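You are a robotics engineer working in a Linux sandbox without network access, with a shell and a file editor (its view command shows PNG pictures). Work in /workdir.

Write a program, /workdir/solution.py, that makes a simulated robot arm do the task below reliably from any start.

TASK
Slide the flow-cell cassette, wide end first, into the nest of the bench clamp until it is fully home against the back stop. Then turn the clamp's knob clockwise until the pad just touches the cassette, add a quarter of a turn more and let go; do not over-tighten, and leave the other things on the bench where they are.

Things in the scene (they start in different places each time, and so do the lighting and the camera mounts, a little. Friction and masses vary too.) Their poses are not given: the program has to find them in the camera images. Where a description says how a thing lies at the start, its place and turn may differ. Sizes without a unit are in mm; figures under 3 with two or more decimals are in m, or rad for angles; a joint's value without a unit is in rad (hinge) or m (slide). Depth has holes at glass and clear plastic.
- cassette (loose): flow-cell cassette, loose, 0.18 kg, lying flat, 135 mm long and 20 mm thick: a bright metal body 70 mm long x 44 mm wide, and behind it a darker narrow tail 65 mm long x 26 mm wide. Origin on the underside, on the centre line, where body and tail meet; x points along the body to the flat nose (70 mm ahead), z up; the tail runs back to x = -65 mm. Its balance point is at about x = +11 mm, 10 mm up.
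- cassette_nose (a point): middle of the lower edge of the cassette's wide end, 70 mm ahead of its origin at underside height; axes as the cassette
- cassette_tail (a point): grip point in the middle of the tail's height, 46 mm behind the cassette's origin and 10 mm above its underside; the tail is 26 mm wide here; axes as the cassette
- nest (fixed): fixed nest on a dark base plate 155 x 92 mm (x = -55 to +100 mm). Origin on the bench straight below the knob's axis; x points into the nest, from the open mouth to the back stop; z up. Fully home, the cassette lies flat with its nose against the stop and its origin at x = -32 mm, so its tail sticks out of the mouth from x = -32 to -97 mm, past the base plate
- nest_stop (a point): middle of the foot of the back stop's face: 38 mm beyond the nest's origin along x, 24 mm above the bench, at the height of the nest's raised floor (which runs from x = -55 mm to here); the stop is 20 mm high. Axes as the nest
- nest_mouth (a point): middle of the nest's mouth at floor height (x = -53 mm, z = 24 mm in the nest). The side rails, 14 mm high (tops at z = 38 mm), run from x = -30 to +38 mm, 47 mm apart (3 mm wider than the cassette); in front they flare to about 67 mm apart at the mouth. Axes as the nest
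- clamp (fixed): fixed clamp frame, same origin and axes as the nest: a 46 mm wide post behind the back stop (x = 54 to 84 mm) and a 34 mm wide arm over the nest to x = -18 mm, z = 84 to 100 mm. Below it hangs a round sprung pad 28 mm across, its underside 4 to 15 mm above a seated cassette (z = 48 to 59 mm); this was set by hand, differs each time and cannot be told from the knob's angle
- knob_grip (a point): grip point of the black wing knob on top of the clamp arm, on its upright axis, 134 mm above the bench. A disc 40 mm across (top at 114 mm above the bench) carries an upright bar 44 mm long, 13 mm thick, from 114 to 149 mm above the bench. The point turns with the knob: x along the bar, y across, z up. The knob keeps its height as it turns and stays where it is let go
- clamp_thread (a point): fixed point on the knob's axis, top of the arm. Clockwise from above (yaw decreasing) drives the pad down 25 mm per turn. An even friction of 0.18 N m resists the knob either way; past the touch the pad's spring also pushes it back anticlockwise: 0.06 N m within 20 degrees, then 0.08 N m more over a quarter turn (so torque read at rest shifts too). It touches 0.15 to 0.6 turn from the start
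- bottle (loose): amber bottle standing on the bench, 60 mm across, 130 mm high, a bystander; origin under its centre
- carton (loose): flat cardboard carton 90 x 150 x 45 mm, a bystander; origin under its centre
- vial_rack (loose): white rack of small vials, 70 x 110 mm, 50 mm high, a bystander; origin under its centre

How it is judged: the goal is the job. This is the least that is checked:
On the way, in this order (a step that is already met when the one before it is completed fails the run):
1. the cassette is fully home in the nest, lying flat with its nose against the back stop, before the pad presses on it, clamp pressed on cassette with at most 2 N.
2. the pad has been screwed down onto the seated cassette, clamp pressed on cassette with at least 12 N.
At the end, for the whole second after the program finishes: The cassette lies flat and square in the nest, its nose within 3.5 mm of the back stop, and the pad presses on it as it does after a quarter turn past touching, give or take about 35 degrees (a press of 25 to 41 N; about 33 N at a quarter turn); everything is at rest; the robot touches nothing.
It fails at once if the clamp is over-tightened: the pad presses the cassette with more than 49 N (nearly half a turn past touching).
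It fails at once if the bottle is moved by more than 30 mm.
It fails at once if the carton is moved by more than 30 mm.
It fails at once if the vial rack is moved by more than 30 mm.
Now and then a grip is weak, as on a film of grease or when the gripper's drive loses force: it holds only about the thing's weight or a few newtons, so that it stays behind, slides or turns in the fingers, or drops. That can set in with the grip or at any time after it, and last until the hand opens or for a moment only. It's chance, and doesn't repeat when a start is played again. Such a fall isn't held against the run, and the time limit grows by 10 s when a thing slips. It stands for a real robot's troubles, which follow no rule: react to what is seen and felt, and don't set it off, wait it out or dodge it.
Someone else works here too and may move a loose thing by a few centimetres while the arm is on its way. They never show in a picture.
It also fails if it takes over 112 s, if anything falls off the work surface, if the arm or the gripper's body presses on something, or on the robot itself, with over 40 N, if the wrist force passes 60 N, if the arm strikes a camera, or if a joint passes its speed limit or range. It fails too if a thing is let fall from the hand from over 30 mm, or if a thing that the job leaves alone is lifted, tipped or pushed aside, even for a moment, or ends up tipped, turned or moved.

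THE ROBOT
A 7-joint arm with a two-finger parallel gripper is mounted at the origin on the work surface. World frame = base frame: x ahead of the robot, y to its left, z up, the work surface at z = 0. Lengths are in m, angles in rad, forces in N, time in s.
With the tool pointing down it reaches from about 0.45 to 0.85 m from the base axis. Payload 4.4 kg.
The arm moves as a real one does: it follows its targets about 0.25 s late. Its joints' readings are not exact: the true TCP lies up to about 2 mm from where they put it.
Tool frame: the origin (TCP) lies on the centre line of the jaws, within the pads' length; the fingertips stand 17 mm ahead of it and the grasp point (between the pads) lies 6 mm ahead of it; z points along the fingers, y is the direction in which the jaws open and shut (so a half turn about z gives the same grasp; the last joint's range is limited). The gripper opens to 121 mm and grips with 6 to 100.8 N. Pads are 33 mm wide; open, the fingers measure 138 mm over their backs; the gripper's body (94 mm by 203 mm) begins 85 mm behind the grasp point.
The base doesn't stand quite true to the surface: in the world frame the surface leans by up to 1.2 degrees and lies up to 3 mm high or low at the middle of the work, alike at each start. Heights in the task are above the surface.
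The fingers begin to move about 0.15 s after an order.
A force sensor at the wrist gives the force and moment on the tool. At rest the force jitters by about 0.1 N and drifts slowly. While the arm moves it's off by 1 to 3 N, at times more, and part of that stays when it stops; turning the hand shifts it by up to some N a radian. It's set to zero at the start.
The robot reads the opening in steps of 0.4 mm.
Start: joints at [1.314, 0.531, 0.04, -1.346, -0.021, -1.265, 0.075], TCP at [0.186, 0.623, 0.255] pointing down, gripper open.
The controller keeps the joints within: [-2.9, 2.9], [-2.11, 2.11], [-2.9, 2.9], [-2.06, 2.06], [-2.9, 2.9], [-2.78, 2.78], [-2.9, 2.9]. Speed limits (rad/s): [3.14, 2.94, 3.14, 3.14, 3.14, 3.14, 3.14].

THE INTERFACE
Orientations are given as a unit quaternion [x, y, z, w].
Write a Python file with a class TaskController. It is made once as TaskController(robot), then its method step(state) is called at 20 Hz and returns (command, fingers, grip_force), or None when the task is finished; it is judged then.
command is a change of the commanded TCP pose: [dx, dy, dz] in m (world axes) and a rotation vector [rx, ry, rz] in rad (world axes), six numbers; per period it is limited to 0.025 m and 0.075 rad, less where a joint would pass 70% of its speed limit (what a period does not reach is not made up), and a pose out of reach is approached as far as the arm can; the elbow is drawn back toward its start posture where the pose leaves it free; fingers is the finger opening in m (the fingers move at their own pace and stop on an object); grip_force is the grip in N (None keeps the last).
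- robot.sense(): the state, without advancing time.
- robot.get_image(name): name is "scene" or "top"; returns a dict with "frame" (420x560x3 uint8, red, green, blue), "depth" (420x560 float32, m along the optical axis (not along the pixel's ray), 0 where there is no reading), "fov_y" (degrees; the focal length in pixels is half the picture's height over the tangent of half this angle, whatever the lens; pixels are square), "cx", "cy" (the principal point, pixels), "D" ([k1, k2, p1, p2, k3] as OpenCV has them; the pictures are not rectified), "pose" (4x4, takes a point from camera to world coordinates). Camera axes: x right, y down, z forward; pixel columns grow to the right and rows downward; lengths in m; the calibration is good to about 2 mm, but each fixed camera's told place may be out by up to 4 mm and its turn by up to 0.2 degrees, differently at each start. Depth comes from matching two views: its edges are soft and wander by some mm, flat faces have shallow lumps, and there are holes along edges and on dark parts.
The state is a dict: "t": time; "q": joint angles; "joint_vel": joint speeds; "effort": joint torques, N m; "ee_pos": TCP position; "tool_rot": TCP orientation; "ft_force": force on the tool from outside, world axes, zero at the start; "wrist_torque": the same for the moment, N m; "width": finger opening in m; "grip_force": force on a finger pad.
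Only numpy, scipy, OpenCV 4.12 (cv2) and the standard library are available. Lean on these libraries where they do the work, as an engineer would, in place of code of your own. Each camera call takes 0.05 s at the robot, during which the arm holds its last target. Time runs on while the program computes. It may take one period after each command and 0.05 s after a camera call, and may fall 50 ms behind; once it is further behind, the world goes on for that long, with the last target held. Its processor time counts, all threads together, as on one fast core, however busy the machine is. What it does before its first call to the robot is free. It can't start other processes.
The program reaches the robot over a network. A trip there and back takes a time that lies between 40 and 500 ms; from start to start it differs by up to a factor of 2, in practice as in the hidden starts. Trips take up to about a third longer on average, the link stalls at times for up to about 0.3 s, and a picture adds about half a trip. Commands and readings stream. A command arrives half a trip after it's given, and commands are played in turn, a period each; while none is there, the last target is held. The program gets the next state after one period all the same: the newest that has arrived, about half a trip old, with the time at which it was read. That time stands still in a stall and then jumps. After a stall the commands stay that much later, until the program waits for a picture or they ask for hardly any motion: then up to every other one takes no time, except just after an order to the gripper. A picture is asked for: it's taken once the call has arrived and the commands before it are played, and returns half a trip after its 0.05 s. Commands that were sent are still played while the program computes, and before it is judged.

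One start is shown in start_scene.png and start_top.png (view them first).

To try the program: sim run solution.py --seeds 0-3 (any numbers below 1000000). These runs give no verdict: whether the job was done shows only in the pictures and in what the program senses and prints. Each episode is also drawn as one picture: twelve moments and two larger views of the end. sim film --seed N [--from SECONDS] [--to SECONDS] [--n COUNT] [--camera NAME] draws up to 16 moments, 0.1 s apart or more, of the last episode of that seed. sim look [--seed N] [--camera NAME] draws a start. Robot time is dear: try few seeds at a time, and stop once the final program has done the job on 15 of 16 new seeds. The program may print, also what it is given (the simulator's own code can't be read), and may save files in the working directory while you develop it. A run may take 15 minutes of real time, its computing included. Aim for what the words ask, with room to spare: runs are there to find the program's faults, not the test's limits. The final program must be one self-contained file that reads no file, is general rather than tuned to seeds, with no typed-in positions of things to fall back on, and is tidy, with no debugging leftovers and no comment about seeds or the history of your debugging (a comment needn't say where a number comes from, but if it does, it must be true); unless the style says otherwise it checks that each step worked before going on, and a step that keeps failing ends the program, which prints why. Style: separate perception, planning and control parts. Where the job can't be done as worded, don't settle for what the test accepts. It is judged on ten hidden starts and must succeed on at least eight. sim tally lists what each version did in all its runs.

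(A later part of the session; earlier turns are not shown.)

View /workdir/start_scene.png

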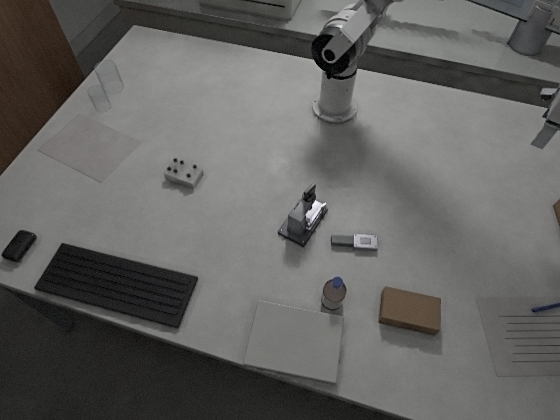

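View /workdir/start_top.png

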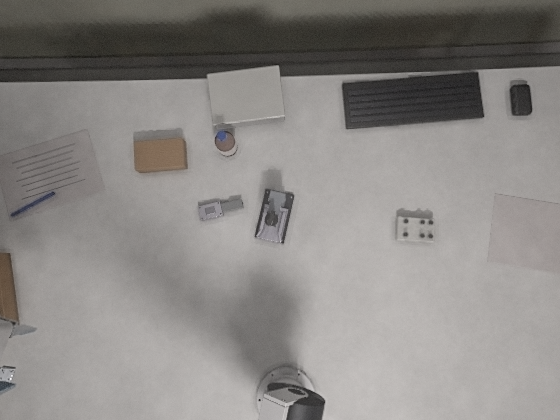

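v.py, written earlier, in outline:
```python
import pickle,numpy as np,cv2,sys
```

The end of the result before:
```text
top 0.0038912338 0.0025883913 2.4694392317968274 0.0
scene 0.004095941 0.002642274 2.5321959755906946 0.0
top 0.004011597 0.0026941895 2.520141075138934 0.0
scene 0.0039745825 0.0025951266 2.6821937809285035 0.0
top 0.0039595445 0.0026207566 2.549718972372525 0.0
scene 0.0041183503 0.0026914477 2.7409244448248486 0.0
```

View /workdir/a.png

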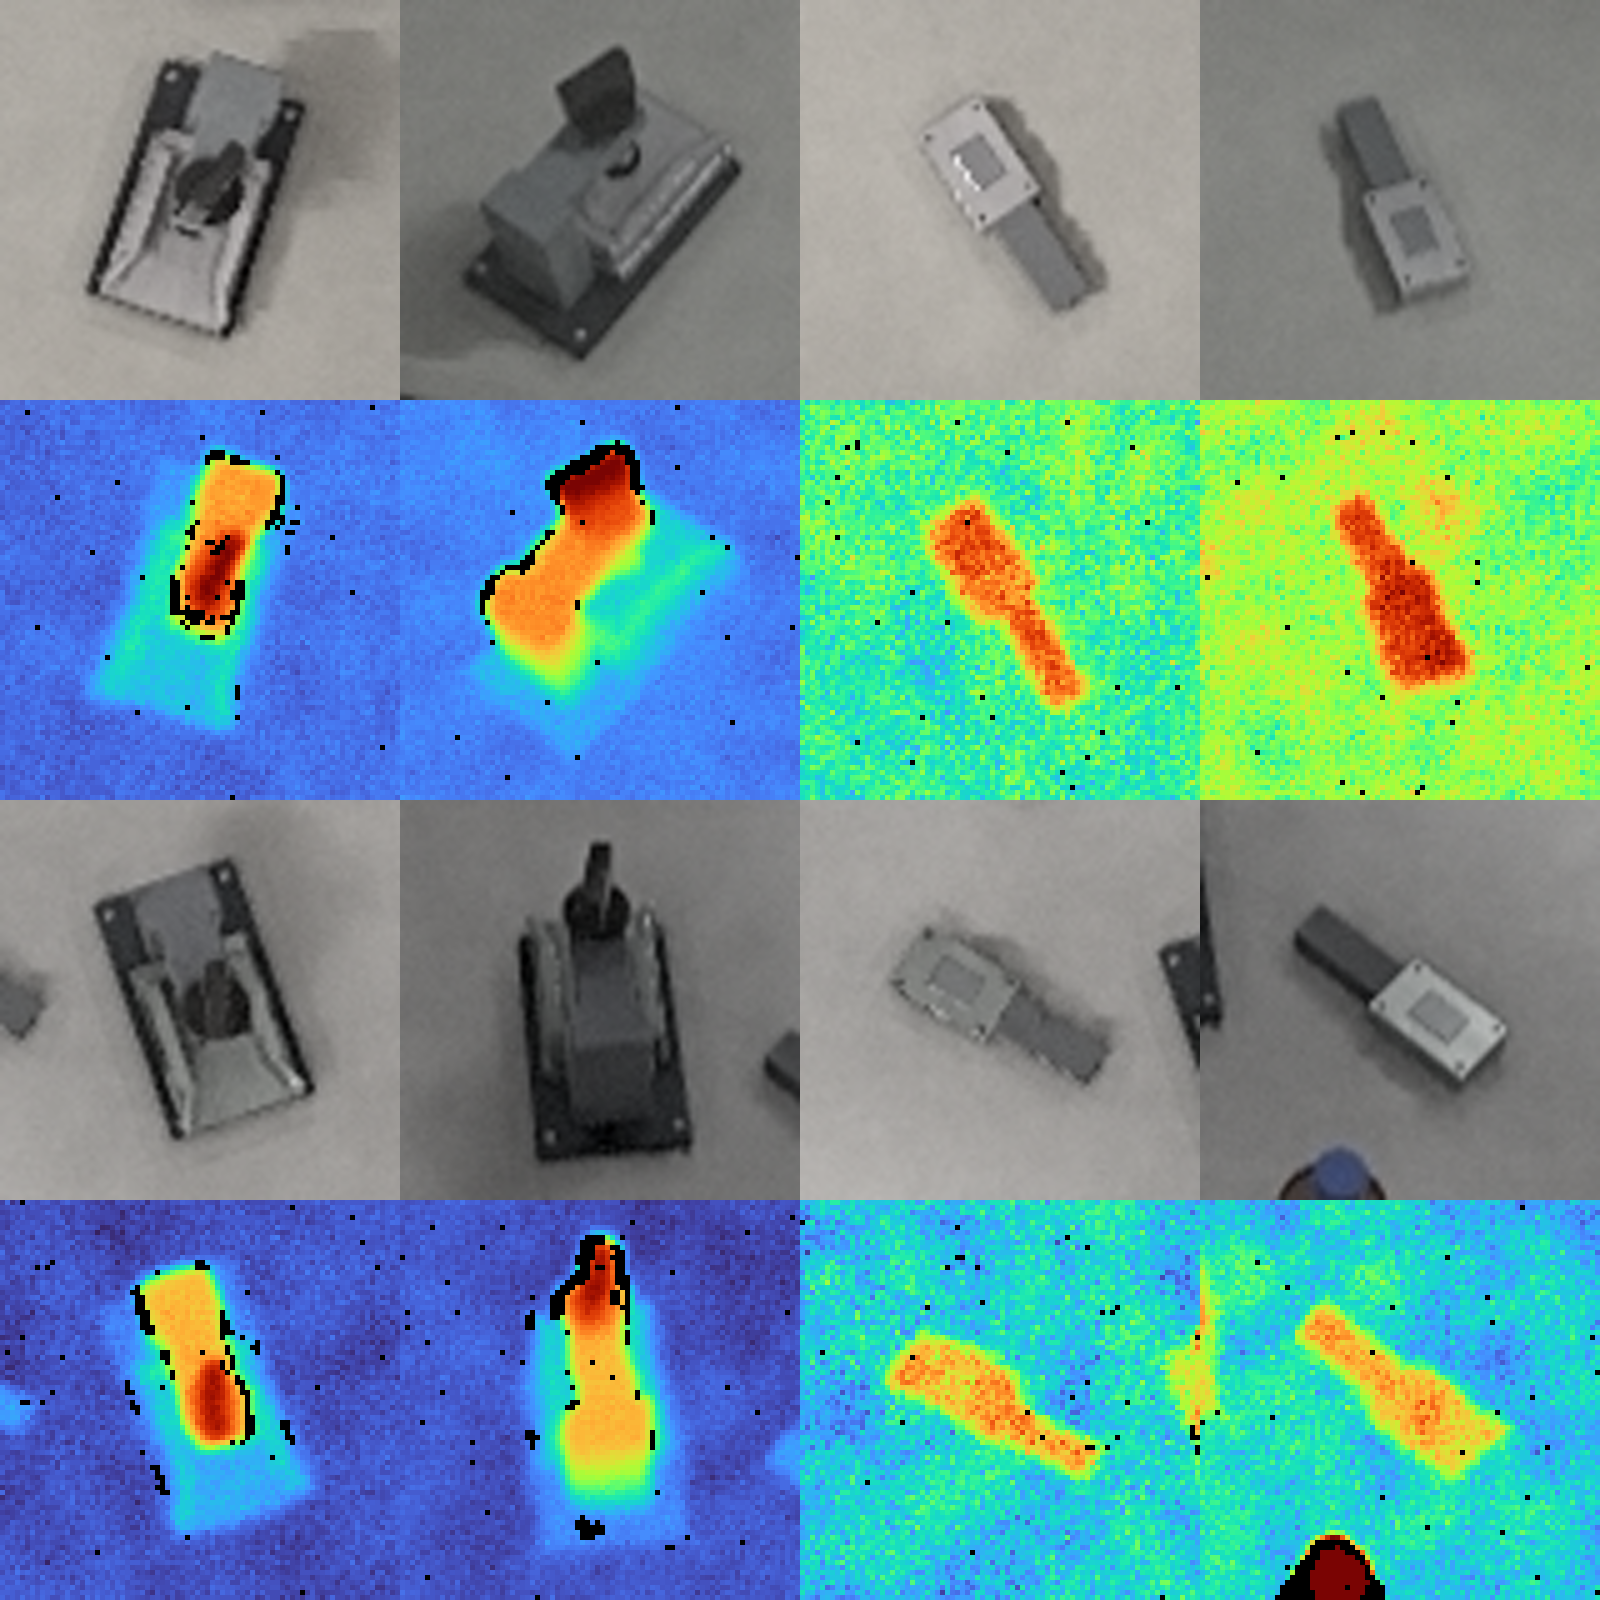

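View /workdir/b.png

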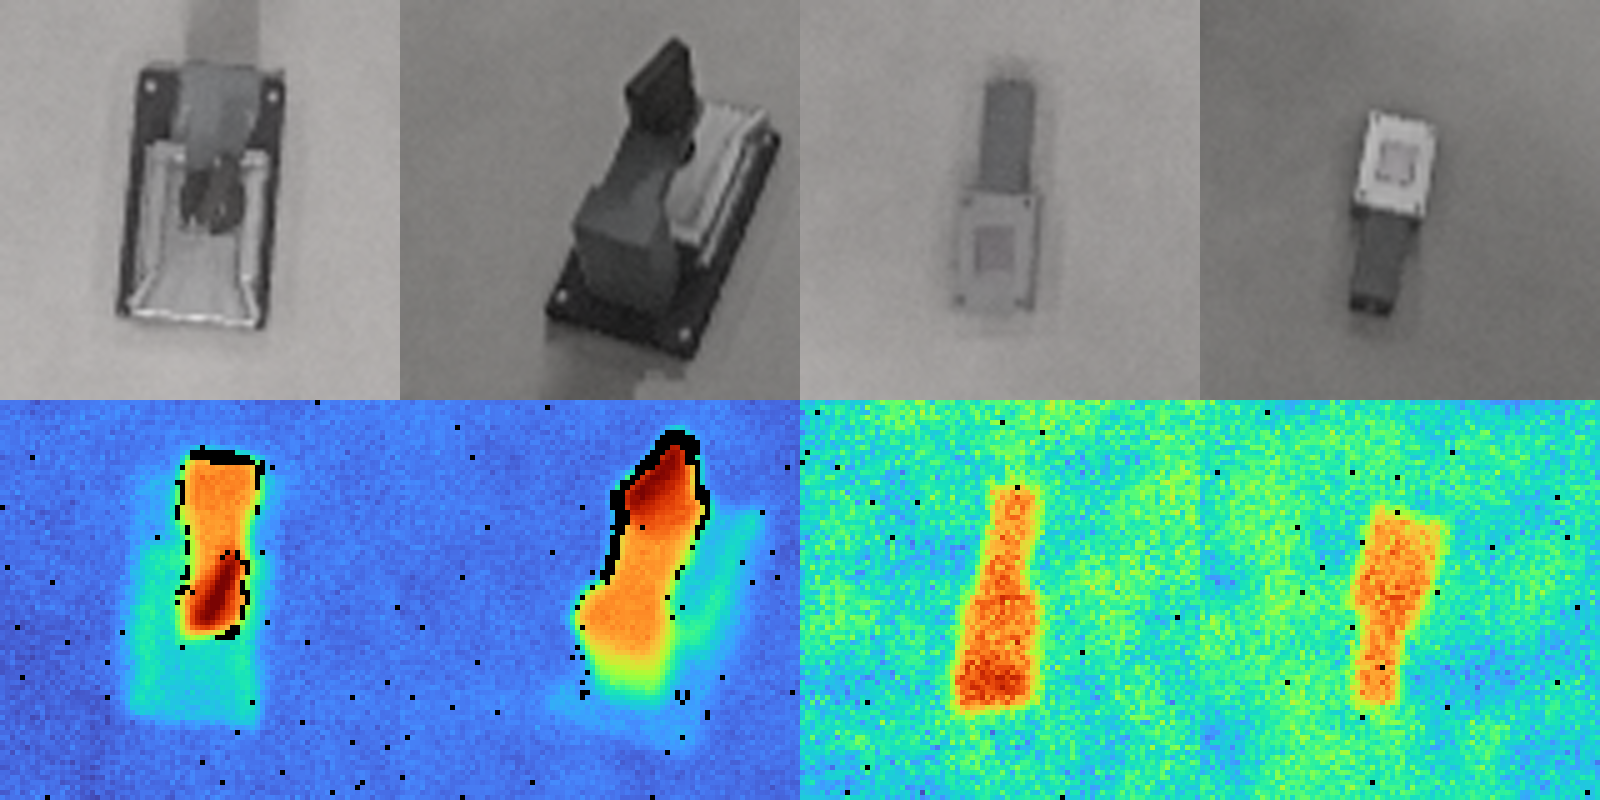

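```bash
cd /workdir; cat > v2.py <<'E'
from v import *
ims=[]
for k in range(8):
    d=pickle.load(open(f'data/g{k}.pkl','rb'));r=[]
    for n in ('top','scene'):
        im=d[n][0];P=cloud(im)[im['depth']>0]
        m=(P[:,0]>.25)&(P[:,0]<.85)&(abs(P[:,1])<.5)&(abs(P[:,2])<.03);Q=P[m]
        A=np.c_[Q[:,0]-.6,Q[:,1],np.ones(len(Q))];w=np.ones(len(Q),bool)
        for t in (.012,.008,.007,.007):
            c=np.linalg.lstsq(A[w],Q[w,2],rcond=None)[0];w=abs(A@c-Q[:,2])<t
        print(k,n,np.degrees(c[:2]).round(2),(c[2]*1e3).round(1),im['pose'][:3,3].round(3),round(im['fov_y'],1))
        h=P[:,2]-np.c_[P[:,0]-.6,P[:,1],np.ones(len(P))]@c
        i=((1-P[:,0])/.003).astype(int);j=((.6-P[:,1])/.003).astype(int);m=(i>=0)&(i<250)&(j>=0)&(j<400)
        H=np.full((250,400),-1.);np.maximum.at(H,(i[m],j[m]),h[m])
        z=cv2.applyColorMap(np.clip((H+.01)/.16*255,0,255).astype('u1'),cv2.COLORMAP_TURBO);z[H<-.5]=0;r.append(z)
    ims.append(np.hstack(r))
cv2.imwrite('a.png',np.vstack([np.hstack(ims[i:i+2]) for i in range(0,8,2)]))
E
python3 v2.py
```

View /workdir/a.png

```text
0 top [ 0.38 -0.58] 0.1 [ 0.365 -0.019  1.243] 53.8
0 scene [ 0.14 -0.53] 5.1 [1.147 0.144 1.078] 55.4
1 top [ 0.55 -0.63] -2.4 [0.36  0.009 1.268] 53.8
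1 scene [ 0.44 -0.38] -6.4 [1.167 0.148 1.066] 55.4
2 top [ 0.31 -0.42] -4.7 [ 0.35  -0.009  1.265] 53.8
2 scene [ 0.37 -0.55] -4.3 [1.149 0.121 1.042] 55.4
3 top [ 0.31 -0.76] 2.0 [ 0.373 -0.008  1.27 ] 53.8
3 scene [ 0.46 -0.71] 1.5 [1.166 0.132 1.067] 55.4
4 top [ 0.3  -0.66] -3.7 [ 0.351 -0.022  1.27 ] 53.8
4 scene [ 0.28 -0.61] 1.8 [1.163 0.158 1.065] 55.4
5 top [ 0.41 -0.85] 1.4 [ 0.387 -0.023  1.258] 53.8
5 scene [ 0.43 -0.67] 1.1 [1.148 0.136 1.071] 55.4
6 top [ 0.5  -0.71] 4.7 [ 0.347 -0.017  1.249] 53.8
6 scene [ 0.29 -0.6 ] -1.1 [1.142 0.124 1.04 ] 55.4
7 top [ 0.43 -0.6 ] 2.1 [0.359 0.004 1.257] 53.8
7 scene [ 0.26 -0.71] 1.8 [1.153 0.13  1.065] 55.4
```

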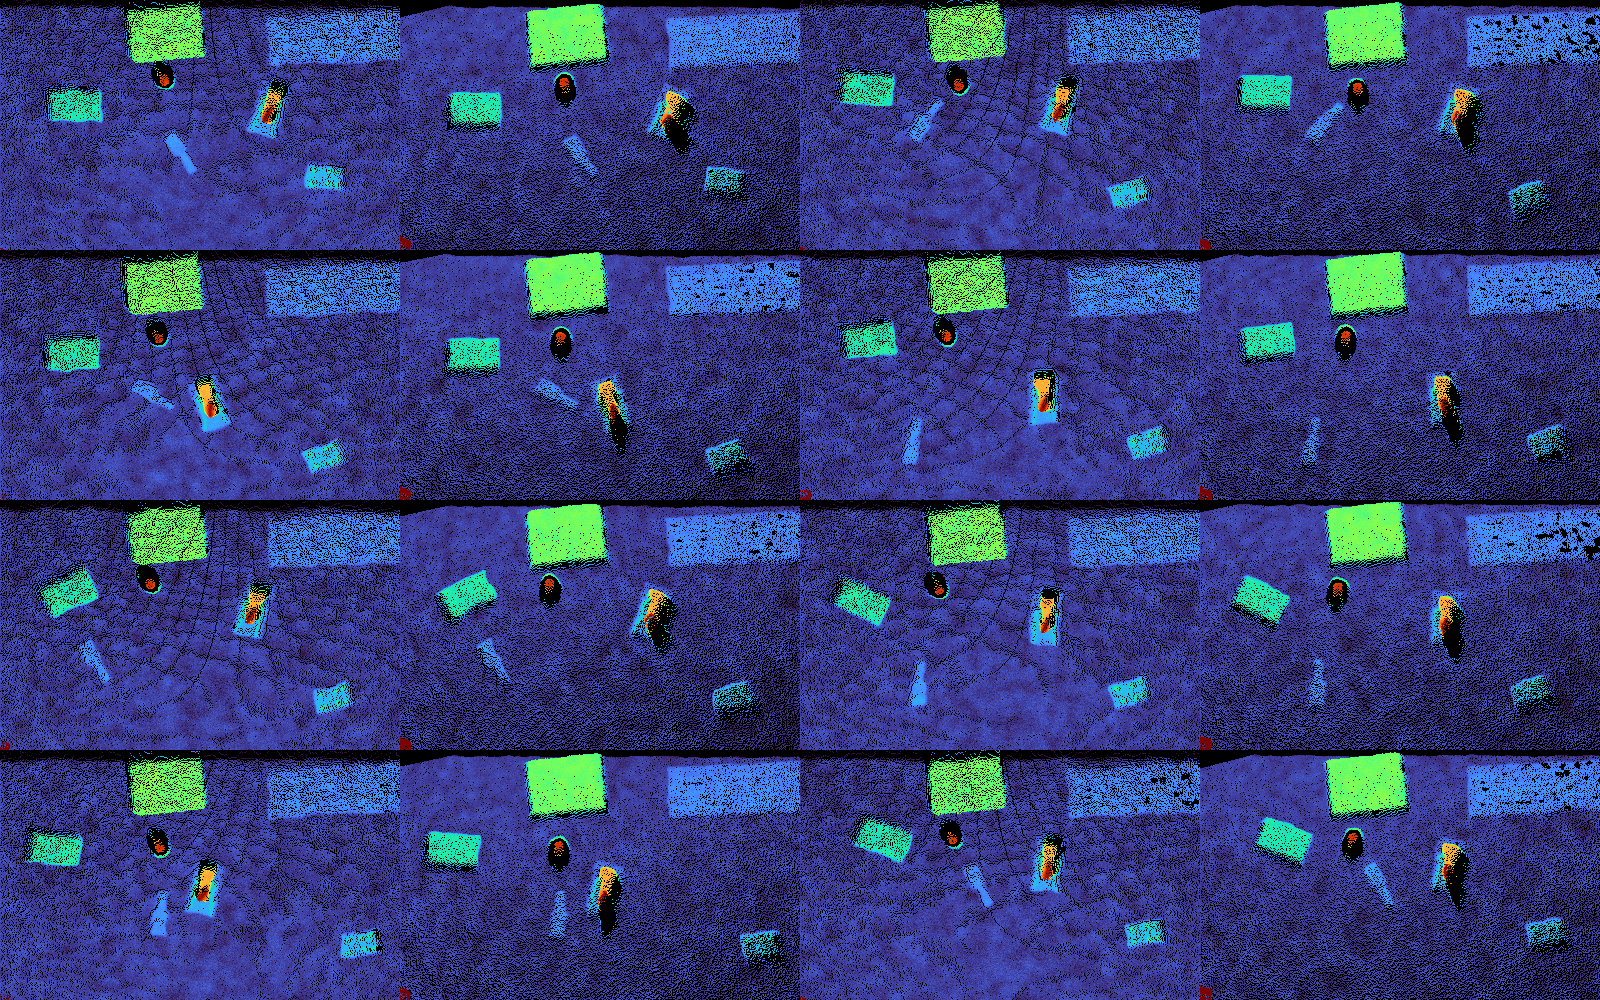

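```bash
cd /workdir; cat > p_head.py <<'E'
"""Slide the flow-cell cassette into the bench clamp and tighten the clamp's knob.

Three parts: perception (fits box models to the two cameras' pictures), planning
(collision-free grasps and paths) and control (arm skills and the task sequence).
Poses are 4x4 matrices in the bench frame, whose plane z = 0 is the work surface.
"""
import cv2
import numpy as np
from scipy import ndimage, optimize
from scipy.spatial import cKDTree
from scipy.spatial.transform import Rotation

cv2.setNumThreads(1)

MM = 1e-3
DEG = np.pi / 180
DT = 0.05


class Failure(Exception):
    """A step has failed for good; the message says why."""


def pose(x=0.0, y=0.0, z=0.0, yaw=0.0, pitch=0.0):
    """Pose from a position, a heading and a pitch (positive is nose down)."""
    c, s, cp, sp = np.cos(yaw), np.sin(yaw), np.cos(pitch), np.sin(pitch)
    return np.array([[c * cp, -s, c * sp, x], [s * cp, c, s * sp, y], [-sp, 0, cp, z], [0, 0, 0, 1.0]])


def coords(T):
    """The inverse of pose(): x, y, z, yaw, pitch."""
    return np.array([*T[:3, 3], np.arctan2(T[1, 0], T[0, 0]), -np.arcsin(np.clip(T[2, 0], -1, 1))])


def relative(A, B):
    """Pose B in the frame A."""
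    return np.linalg.inv(A) @ B


def transform(T, points):
    return points @ T[:3, :3].T + T[:3, 3]


def wrap(angle, period=2 * np.pi):
    return (angle + period / 2) % period - period / 2


def boxes(*rows):
    """Boxes as (low corner, high corner) from rows x0, x1, y0, y1, z0, z1 in mm."""
    return np.array(rows, float).reshape(-1, 3, 2).transpose(0, 2, 1) * MM


CASSETTE = boxes((0, 70, -22, 22, 0, 20), (-65, 0, -13, 13, 0, 20))
PLATE = boxes((-55, 100, -46, 46, 0, 10))
NEST = np.concatenate([PLATE, boxes(
    (-55, 48, -36, 36, 10, 24),                                  # raised floor
    (-50, 46, 25, 36, 24, 38), (-50, 46, -36, -25, 24, 38),      # rails
    (38, 48, -24, 24, 24, 44),                                   # back stop
    (54, 84, -23, 23, 10, 100), (-18, 54, -17, 17, 84, 100),     # post and arm
    (-17, 17, -17, 17, 100, 114))])                              # the knob's disc
KNOB_BAR = boxes((-22, 22, -6.5, 6.5, 114, 149))
FLOOR_Z = 24 * MM          # the nest's floor
FLOOR_EDGE_X = -55 * MM
HOME_X = -32 * MM          # the cassette's origin in the nest when it is home
NOSE_X = 70 * MM
TAIL_END_X = -65 * MM
TAIL_WIDTH = 26 * MM
BAR_WIDTH = 13 * MM

E
cat > p_perc.py <<'E'
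# ----------------------------------------------------------------------------- perception

def ray_depths(origin, rays, T, model):
    """Multiple of each ray at which it first meets the model at pose T (inf for a miss)."""
    start = T[:3, :3].T @ (origin - T[:3, 3])
    inverse = 1 / (T[:3, :3].T @ rays.T + 1e-12)
    nearest = np.full(len(rays), np.inf)
    for low, high in model:
        a, b = (low - start)[:, None] * inverse, (high - start)[:, None] * inverse
        enter, leave = np.minimum(a, b).max(0), np.maximum(a, b).min(0)
        nearest = np.where(enter <= leave, np.minimum(nearest, enter), nearest)
    return nearest


class Camera:
    """A fixed camera, its pose in the bench frame and its latest picture."""

    def __init__(self, image):
        rows, cols = image["depth"].shape
        focal = rows / 2 / np.tan(image["fov_y"] * DEG / 2)
        self.K = np.array([[focal, 0, image["cx"]], [0, focal, image["cy"]], [0, 0, 1]])
        self.D = np.asarray(image["D"], float)
        self.pose = np.array(image["pose"], float)
        pixels = np.dstack(np.meshgrid(np.arange(cols), np.arange(rows))).astype(float)
        ideal = cv2.undistortPoints(pixels.reshape(-1, 1, 2), self.K, self.D).reshape(rows, cols, 2)
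        self.rays = np.dstack([ideal, np.ones((rows, cols))])
        self.load(image)

    def load(self, image):
        self.depth = image["depth"]
        grey = cv2.GaussianBlur(np.log(image["frame"].mean(2, dtype=np.float32) + 20), (0, 0), 0.6)
        self.gradient = np.gradient(grey)[::-1]

    def cloud(self):
        seen = self.depth > 0
        return transform(self.pose, self.rays[seen] * self.depth[seen][:, None])

    def project(self, points):
        local = (points - self.pose[:3, 3]) @ self.pose[:3, :3]
        return cv2.projectPoints(local, np.zeros(3), np.zeros(3), self.K, self.D)[0][:, 0]

    def level(self):
        """Fit the work surface and refer the pose to it; returns the surface's pose as told."""
        points = self.cloud()[::3]
        points = points[in_workspace(points) & (abs(points[:, 2]) < 30 * MM)]
        middle = points.mean(0)
        A = np.c_[points[:, :2] - middle[:2], np.ones(len(points))]
        flat = np.ones(len(points), bool)
        for limit in (12 * MM, 8 * MM, 7 * MM, 7 * MM):
            plane = np.linalg.lstsq(A[flat], points[flat, 2], rcond=None)[0]
            flat = abs(A @ plane - points[:, 2]) < limit
        surface = np.eye(4)
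        surface[:3, :3] = Rotation.from_rotvec([plane[1], -plane[0], 0]).as_matrix()
        surface[:3, 3] = [*middle[:2], plane[2]] - surface[:3, :3] @ [*middle[:2], 0]
        self.pose = relative(surface, self.pose)
        return surface


def in_workspace(points):
    reach = np.hypot(points[:, 0], points[:, 1])
    return (points[:, 0] > 0.2) & (reach > 0.3) & (reach < 0.92)


class HeightMap:
    """Heights above the bench on a grid, for finding things roughly."""
    CELL = 4 * MM
    CORNER = np.array([0.2, -0.7])
    SHAPE = (190, 350)

    def __init__(self, points):
        cells = np.floor((points[:, :2] - self.CORNER) / self.CELL).astype(int)
        keep = ((cells >= 0) & (cells < self.SHAPE)).all(1) & (abs(points[:, 2] - 0.07) < 0.1)
        index = np.ravel_multi_index(cells[keep].T, self.SHAPE)
        size = np.prod(self.SHAPE)
        count = np.bincount(index, minlength=size).reshape(self.SHAPE)
        total = np.bincount(index, points[keep, 2], size).reshape(self.SHAPE)
        self.seen = count > 0
        self.height = total / np.maximum(count, 1)

    def match(self, model, levels, margin):
        """Best flat pose of the model, and its score up to 1, by agreement of height classes."""
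        half = int(np.ceil((np.linalg.norm(model[..., :2], axis=-1).max() + margin) / self.CELL))
        grid = (np.mgrid[-half:half + 1, -half:half + 1].reshape(2, -1).T) * self.CELL
        classes = np.digitize(self.height, levels)
        votes = [((classes == k) & self.seen).astype(np.float32) for k in range(len(levels) + 1)]
        best = (-1.0, None)
        for yaw in np.arange(0, 360, 12) * DEG:
            local = grid @ pose(yaw=yaw)[:2, :2]
            gap = np.maximum(model[:, None, 0, :2] - local, local - model[:, None, 1, :2]).max(2)
            wanted = np.digitize(np.where(gap < 0, model[:, None, 1, 2], 0).max(0), levels)
            near = gap.min(0) < margin
            score = 1.0
            for k in np.unique(wanted[near]):
                kernel = (near & (wanted == k)).reshape(2 * half + 1, -1).astype(np.float32)
                score = score * cv2.filter2D(votes[k], -1, kernel / kernel.sum(), borderType=cv2.BORDER_CONSTANT)
            if score.max() > best[0]:
                cell = np.unravel_index(score.argmax(), self.SHAPE)
                best = (score.max(), pose(*(self.CORNER + (np.array(cell) + 0.5) * self.CELL), 0, yaw))
        return best[1], best[0]


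class DepthPatch:
    """The depth pixels round a place, compared with a model drawn among known things."""
    BLUR = 1.2
    SCALE = 5 * MM

    def __init__(self, camera, centre, radius, known):
        self.origin = camera.pose[:3, 3]
        middle = camera.project(centre[None])[0]
        half = camera.K[0, 0] * radius / np.linalg.norm(centre - self.origin)
        (u0, v0), (u1, v1) = (np.clip(middle + d, 0, camera.depth.shape[::-1]).astype(int) for d in (-half, half))
        self.depth = camera.depth[v0:v1, u0:u1].astype(float)
        self.rays = camera.rays[v0:v1, u0:u1].reshape(-1, 3) @ camera.pose[:3, :3].T
        self.background = -self.origin[2] / self.rays[:, 2]
        for T, model in known:
            self.background = np.minimum(self.background, ray_depths(self.origin, self.rays, T, model))
        self.empty_cost = self.cost(self.background)

    def cost(self, drawn):
        drawn = cv2.GaussianBlur(drawn.reshape(self.depth.shape), (0, 0), self.BLUR)
        error = ((drawn - self.depth)[self.depth > 0] / self.SCALE) ** 2
        return (error / (error + 2)).sum()

    def gain(self, T, model):
        """How many pixels, about, are explained better with the model than without."""
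        return self.empty_cost - self.cost(np.minimum(self.background, ray_depths(self.origin, self.rays, T, model)))


class Outline:
    """Points on a model's visible outline, scored by the picture's contrast across it."""

    def __init__(self, camera, T, model, known, dark):
        self.camera, self.dark = camera, dark
        eye = transform(np.linalg.inv(T), camera.pose[:3, 3])
        points, along, outward = [], [], []
        for box in model:
            for axis in range(3):
                i, j = (axis + 1) % 3, (axis + 2) % 3
                for si, sj in np.ndindex(2, 2):
                    out = np.zeros(3)
                    out[[i, j]] = 2 * si - 1, 2 * sj - 1
                    if ((eye[i] - box[si, i]) * out[i] > 0) == ((eye[j] - box[sj, j]) * out[j] > 0):
                        continue
                    for s in np.arange(box[0, axis] + 3 * MM, box[1, axis] - 2 * MM, 2 * MM):
                        point = np.zeros(3)
                        point[[axis, i, j]] = s, box[si, i], box[sj, j]
                        points.append(point)
                        along.append(np.eye(3)[axis])
                        outward.append(out)
        points, along, outward = map(np.array, (points, along, outward))
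        rays = transform(T, points + 0.5 * MM * outward) - camera.pose[:3, 3]
        visible = np.all([ray_depths(camera.pose[:3, 3], rays, *thing) > 0.998
                          for thing in [(T, model), *known]], 0)
        pixels = camera.project(transform(T, points))
        depth = ndimage.map_coordinates(camera.depth, pixels.T[::-1], order=0)
        visible &= (depth == 0) | (depth > rays @ camera.pose[:3, 2] - 60 * MM)
        tangent = camera.project(transform(T, points + MM * along)) - pixels
        normal = tangent[:, ::-1] * [1, -1] / np.linalg.norm(tangent, axis=1, keepdims=True)
        normal *= np.sign((normal * (camera.project(transform(T, points + MM * outward)) - pixels)).sum(1))[:, None]
        self.points, self.normal = points[visible], normal[visible]

    def contrast(self, T):
        if not len(self.points):
            return 0.0
        at = self.camera.project(transform(T, self.points)).T[::-1]
        step = sum(ndimage.map_coordinates(g, at, order=1) * n for g, n in zip(self.camera.gradient, self.normal.T))
        return np.tanh((step if self.dark else abs(step)) / 0.25).sum()


def maximise(score, T, steps, tolerance=0.03):
    """Pose near T with the best score; steps gives the search scale of each of coords(T), 0 to fix it."""
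    start, steps = coords(T), np.array(steps)
    basis = np.diag(steps)[steps > 0]
    count = len(basis)
    result = optimize.minimize(
        lambda p: -score(pose(*(start + p @ basis))), np.zeros(count), method="Nelder-Mead",
        options={"initial_simplex": np.vstack([np.zeros(count), np.eye(count)]) - 1 / (count + 1),
                 "xatol": tolerance, "fatol": np.inf, "maxfev": 60 * count})
    return pose(*(start + result.x @ basis)), -result.fun


class Perception:
    """Finds the nest once, and after that the cassette, the knob and the obstacles."""
    NAMES = ("top", "scene")

    def __init__(self, robot):
        self.robot = robot
        self.cameras = [Camera(robot.get_image(name)) for name in self.NAMES]
        surfaces = [camera.level() for camera in self.cameras]
        self.bench = np.mean(surfaces, 0)
        self.bench[:3, :3] = Rotation.from_matrix([s[:3, :3] for s in surfaces]).mean().as_matrix()
        self.nest = self._find_nest()
        self.known = [(self.nest, NEST)]

    def look(self):
        for name, camera in zip(self.NAMES, self.cameras):
            camera.load(self.robot.get_image(name))

    def _find_nest(self):
        """Fit the nest in each camera, then shift the cameras so that they agree on it."""
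        rough, score = HeightMap(self.cameras[0].cloud()).match(NEST, [6 * MM, 65 * MM], 12 * MM)
        if score < 0.15:
            raise Failure("the clamp is not in the pictures")
        fits = []
        for camera in self.cameras:
            patch = DepthPatch(camera, transform(rough, np.array([0.02, 0, 0.05])), 0.12, [])
            T, _ = maximise(lambda T: patch.gain(T, NEST), rough, [6 * MM, 6 * MM, 0, 6 * DEG, 0], 0.1)
            outline = Outline(camera, T, PLATE, [(T, NEST)], dark=True)
            for _ in range(2):
                T, _ = maximise(outline.contrast, T, [3 * MM, 3 * MM, 0, 2 * DEG, 0])
            fits.append(coords(T))
        self.fits = fits
        top, scene = fits
        if np.linalg.norm(top[:2] - scene[:2]) > 25 * MM or abs(wrap(top[3] - scene[3])) > 4 * DEG:
            raise Failure("the cameras disagree about the clamp's place")
        nest = pose(*(top[:3] + scene[:3]) / 2, top[3] + 0.3 * wrap(scene[3] - top[3]))
        for camera, fit in zip(self.cameras, fits):
            camera.pose[:2, 3] += nest[:2, 3] - fit[:2]
        return nest

    def _patches(self, centre, radius, known):
        return [DepthPatch(camera, centre, radius, known) for camera in self.cameras]

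    def fit_cassette(self, guesses, flat, hand=()):
        """The cassette's pose near the best of the guesses, and the depth evidence for it."""
        known = [*self.known, *hand]
        patches = self._patches(np.mean([T[:3, 3] for T in guesses], 0), 0.11, known)

        def gain(T):
            return sum(patch.gain(T, CASSETTE) for patch in patches)

        steps = np.array([5 * MM, 5 * MM, 0, 5 * DEG, 0] if flat else [5 * MM, 5 * MM, 4 * MM, 4 * DEG, 4 * DEG])
        T, evidence = maximise(gain, max(guesses, key=gain), steps, 0.1)
        self.dfit = T
        outlines = [Outline(camera, T, CASSETTE, known, dark=False) for camera in self.cameras]
        T, _ = maximise(lambda T: 0.3 * gain(T) + sum(o.contrast(T) for o in outlines), T, steps / 2, 0.08)
        return T, evidence

    def find_cassette(self):
        """Search the bench for the cassette lying flat."""
        points = np.vstack([camera.cloud() for camera in self.cameras])
        points = points[in_workspace(points) & ~self._on_clamp(points)]
        rough, score = HeightMap(points).match(CASSETTE, [10 * MM, 30 * MM], 14 * MM)
        self.score = score
        return self.fit_cassette([rough, rough @ pose(x=5 * MM, yaw=np.pi)], flat=True)

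    def _on_clamp(self, points):
        local = transform(np.linalg.inv(self.nest), points)
        return (abs(local[:, 0] - 22 * MM) < 84 * MM) & (abs(local[:, 1]) < 52 * MM)

    def knob_yaw(self):
        """Heading of the knob's bar, modulo a half turn."""
        patches = self._patches(transform(self.nest, np.array([0, 0, 0.13])), 0.045, self.known)
        yaws = np.arange(0, 180, 3) * DEG
        score = []
        for yaw in yaws:
            T = pose(*self.nest[:3, 3], yaw)
            score.append(sum(patch.gain(T, KNOB_BAR) for patch in patches))
        self.ks = np.array(score)
        best = yaws[np.argmax(ndimage.gaussian_filter1d(score, 2, mode="wrap"))]
        return best

E
cat > tp.py <<'E'
import pickle,time,sys
exec(open('p_head.py').read()+open('p_perc.py').read())
class R:
    def __init__(s,d): s.d=d;s.i={'top':0,'scene':0}
    def get_image(s,n):
        s.i[n]+=1;return s.d[n][(s.i[n]-1)%len(s.d[n])]
def draw(p,things,centre,half=36,k=6):
    out=[]
    for c,n in zip(p.cameras,p.NAMES):
        u,v=c.project(centre[None])[0].astype(int)
        fr=p.robot.d[n][(p.robot.i[n]-1)%len(p.robot.d[n])]['frame']
        im=cv2.resize(fr[v-half:v+half,u-half:u+half,::-1],None,fx=k,fy=k,interpolation=cv2.INTER_CUBIC)
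        im=cv2.convertScaleAbs(im,alpha=1.4)
        for T,m in things:
            o=Outline(c,T,m,p.known,False)
            if len(o.points):
              for q in c.project(transform(T,o.points)):
                cv2.circle(im,tuple(((q-[u-half,v-half]+.5)*k).astype(int).tolist()),1,(0,0,255),-1)
        out.append(im)
    return np.hstack(out)
np.set_printoptions(precision=1,suppress=True,linewidth=160)
S=np.array([1e3,1e3,1e3,1/DEG,1/DEG])
if __name__=='__main__':
  ims=[];acc=[]
  for k in range(8):
    t=time.process_time()
    p=Perception(R(pickle.load(open(f'data/g{k}.pkl','rb'))));t1=time.process_time()
    C,ev=p.find_cassette();t2=time.process_time();ky=p.knob_yaw()
    print(k,coords(p.nest)*S,(p.fits[0]-p.fits[1])*S,coords(C)*S,(coords(C)-coords(p.dfit))*S,round(ev),round(p.score,2),'knob',round(wrap(ky-coords(p.nest)[3],np.pi)/DEG),np.array([t1-t,t2-t1,time.process_time()-t2]))
    ims.append(np.hstack([draw(p,[(p.nest,PLATE),(pose(*p.nest[:3,3],ky),KNOB_BAR)],transform(p.nest,np.array([.02,0,.05]))),draw(p,[(C,CASSETTE)],C[:3,3])]))
    acc.append(transform(np.linalg.inv(p.nest),p.cameras[0].cloud()))
  cv2.imwrite('a.png',np.vstack(ims[:4]));cv2.imwrite('b.png',np.vstack(ims[4:]))
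  P=np.vstack(acc)*1e3
  for x in (-50,-40,-20,0,30,44,52,70,92):
    print(x,np.array([np.median(P[(abs(P[:,0]-x)<3)&(abs(abs(P[:,1])-y)<1.5),2]) for y in range(0,54,3)]))
E
python3 tp.py
```

View /workdir/a.png

View /workdir/b.png

```text
0 [ 643.1 -201.6    0.   -19.4    0. ] [7.3 1.2 0.  0.2 0. ] [533.9  55.5   0.   33.9   0. ] [ 0.6  1.   0.  -1.3  0. ] 768 0.88 knob -23 [1.  0.7 0. ]
1 [ 651.5 -173.3    0.   -16.3    0. ] [ 8.6 -2.8  0.  -0.   0. ] [640.6 221.4   0.  138.7   0. ] [ 0.6 -0.7  0.  -2.4  0. ] 823 0.83 knob -8 [1.2 0.6 0. ]
2 [518.1 -37.3   0.   18.    0. ] [-3.   5.5  0.   0.2  0. ] [562.1 131.2   0.   58.5   0. ] [ 0.3 -0.3  0.   1.4  0. ] 787 0.84 knob -21 [1.1 0.6 0. ]
3 [ 534.3 -132.7    0.     3.4    0. ] [-3.  -1.9  0.  -0.1  0. ] [429.9 262.2   0.  169.3   0. ] [ 0.8  0.4  0.  -0.7  0. ] 758 0.87 knob -24 [1.  0.6 0. ]
4 [ 643.5 -151.7    0.   -16.9    0. ] [-1.6 -1.   0.  -0.4  0. ] [512.9 314.8   0.   32.6   0. ] [ 1.6  0.8  0.  -0.6  0. ] 797 0.83 knob -28 [1.1 0.7 0. ]
5 [ 621.3 -136.4    0.    -4.8    0. ] [-5.4 -1.3  0.  -0.1  0. ] [453.3 245.4   0.  177.5   0. ] [0.3 0.8 0.  1.1 0. ] 799 0.86 knob -19 [1.1 0.6 0. ]
6 [559.3 -10.7   0.  -11.    0. ] [ 0.5 -1.8  0.  -0.1  0. ] [513.2 120.7   0.  172.7   0. ] [ 0.8  0.3  0.  -1.6  0. ] 806 0.79 knob -22 [1.1 0.6 0. ]
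7 [ 631.8 -142.7    0.    -8.5    0. ] [-1.9  2.1  0.  -0.3  0. ] [593.3  62.    0.   28.3   0. ] [2.2 1.6 0.  0.5 0. ] 791 0.84 knob -4 [1.1 0.6 0. ]
-50 [18.8 18.3 17.3 18.2 19.5 19.4 20.3 19.6 20.4 21.7 22.5 23.9 21.5 17.2 12.5  6.6  4.3  1.4]
-40 [24.8 23.7 23.8 23.2 24.2 24.8 23.5 24.8 26.1 28.9 31.1 31.  29.1 23.4 17.9  8.2  6.9  3.4]
-20 [26.8 26.7 26.8 25.8 25.  25.6 25.2 28.1 33.3 33.9 32.5 29.7 24.2 16.8 12.5  7.8  5.3  2.8]
0 [144.1 142.9 132.8 124.2 117.3  98.1  45.9  33.9  33.3  35.5  34.   29.8  23.9  14.5  10.8   7.1   4.3   1.7]
30 [109.3 111.9 106.  102.2  97.6  90.9  58.4  36.5  33.   34.2  33.2  30.7  24.3  17.6  14.3   7.5   4.7   2.1]
44 [100.4 100.1  99.6  99.2  95.2  89.3  54.5  45.7  42.3  41.5  37.7  31.6  23.9  20.1  14.4   9.9   5.4   0.8]
52 [99.7 99.7 99.7 99.4 96.8 86.4 78.4 43.8 34.7 34.4 29.5 24.1 21.3 16.1 12.9  8.3  4.5  2. ]
70 [ 99.4  99.  101.3  99.5  99.6  97.6  95.1  79.4  47.5  25.   16.2  13.6  13.4  11.9   9.    7.5   4.    0.9]
92 [70.7 65.2 59.7 66.6 69.8 67.4 69.6 63.4 31.8 18.3 13.2 13.8 12.9 11.   9.1  5.2  2.3  0.6]
```

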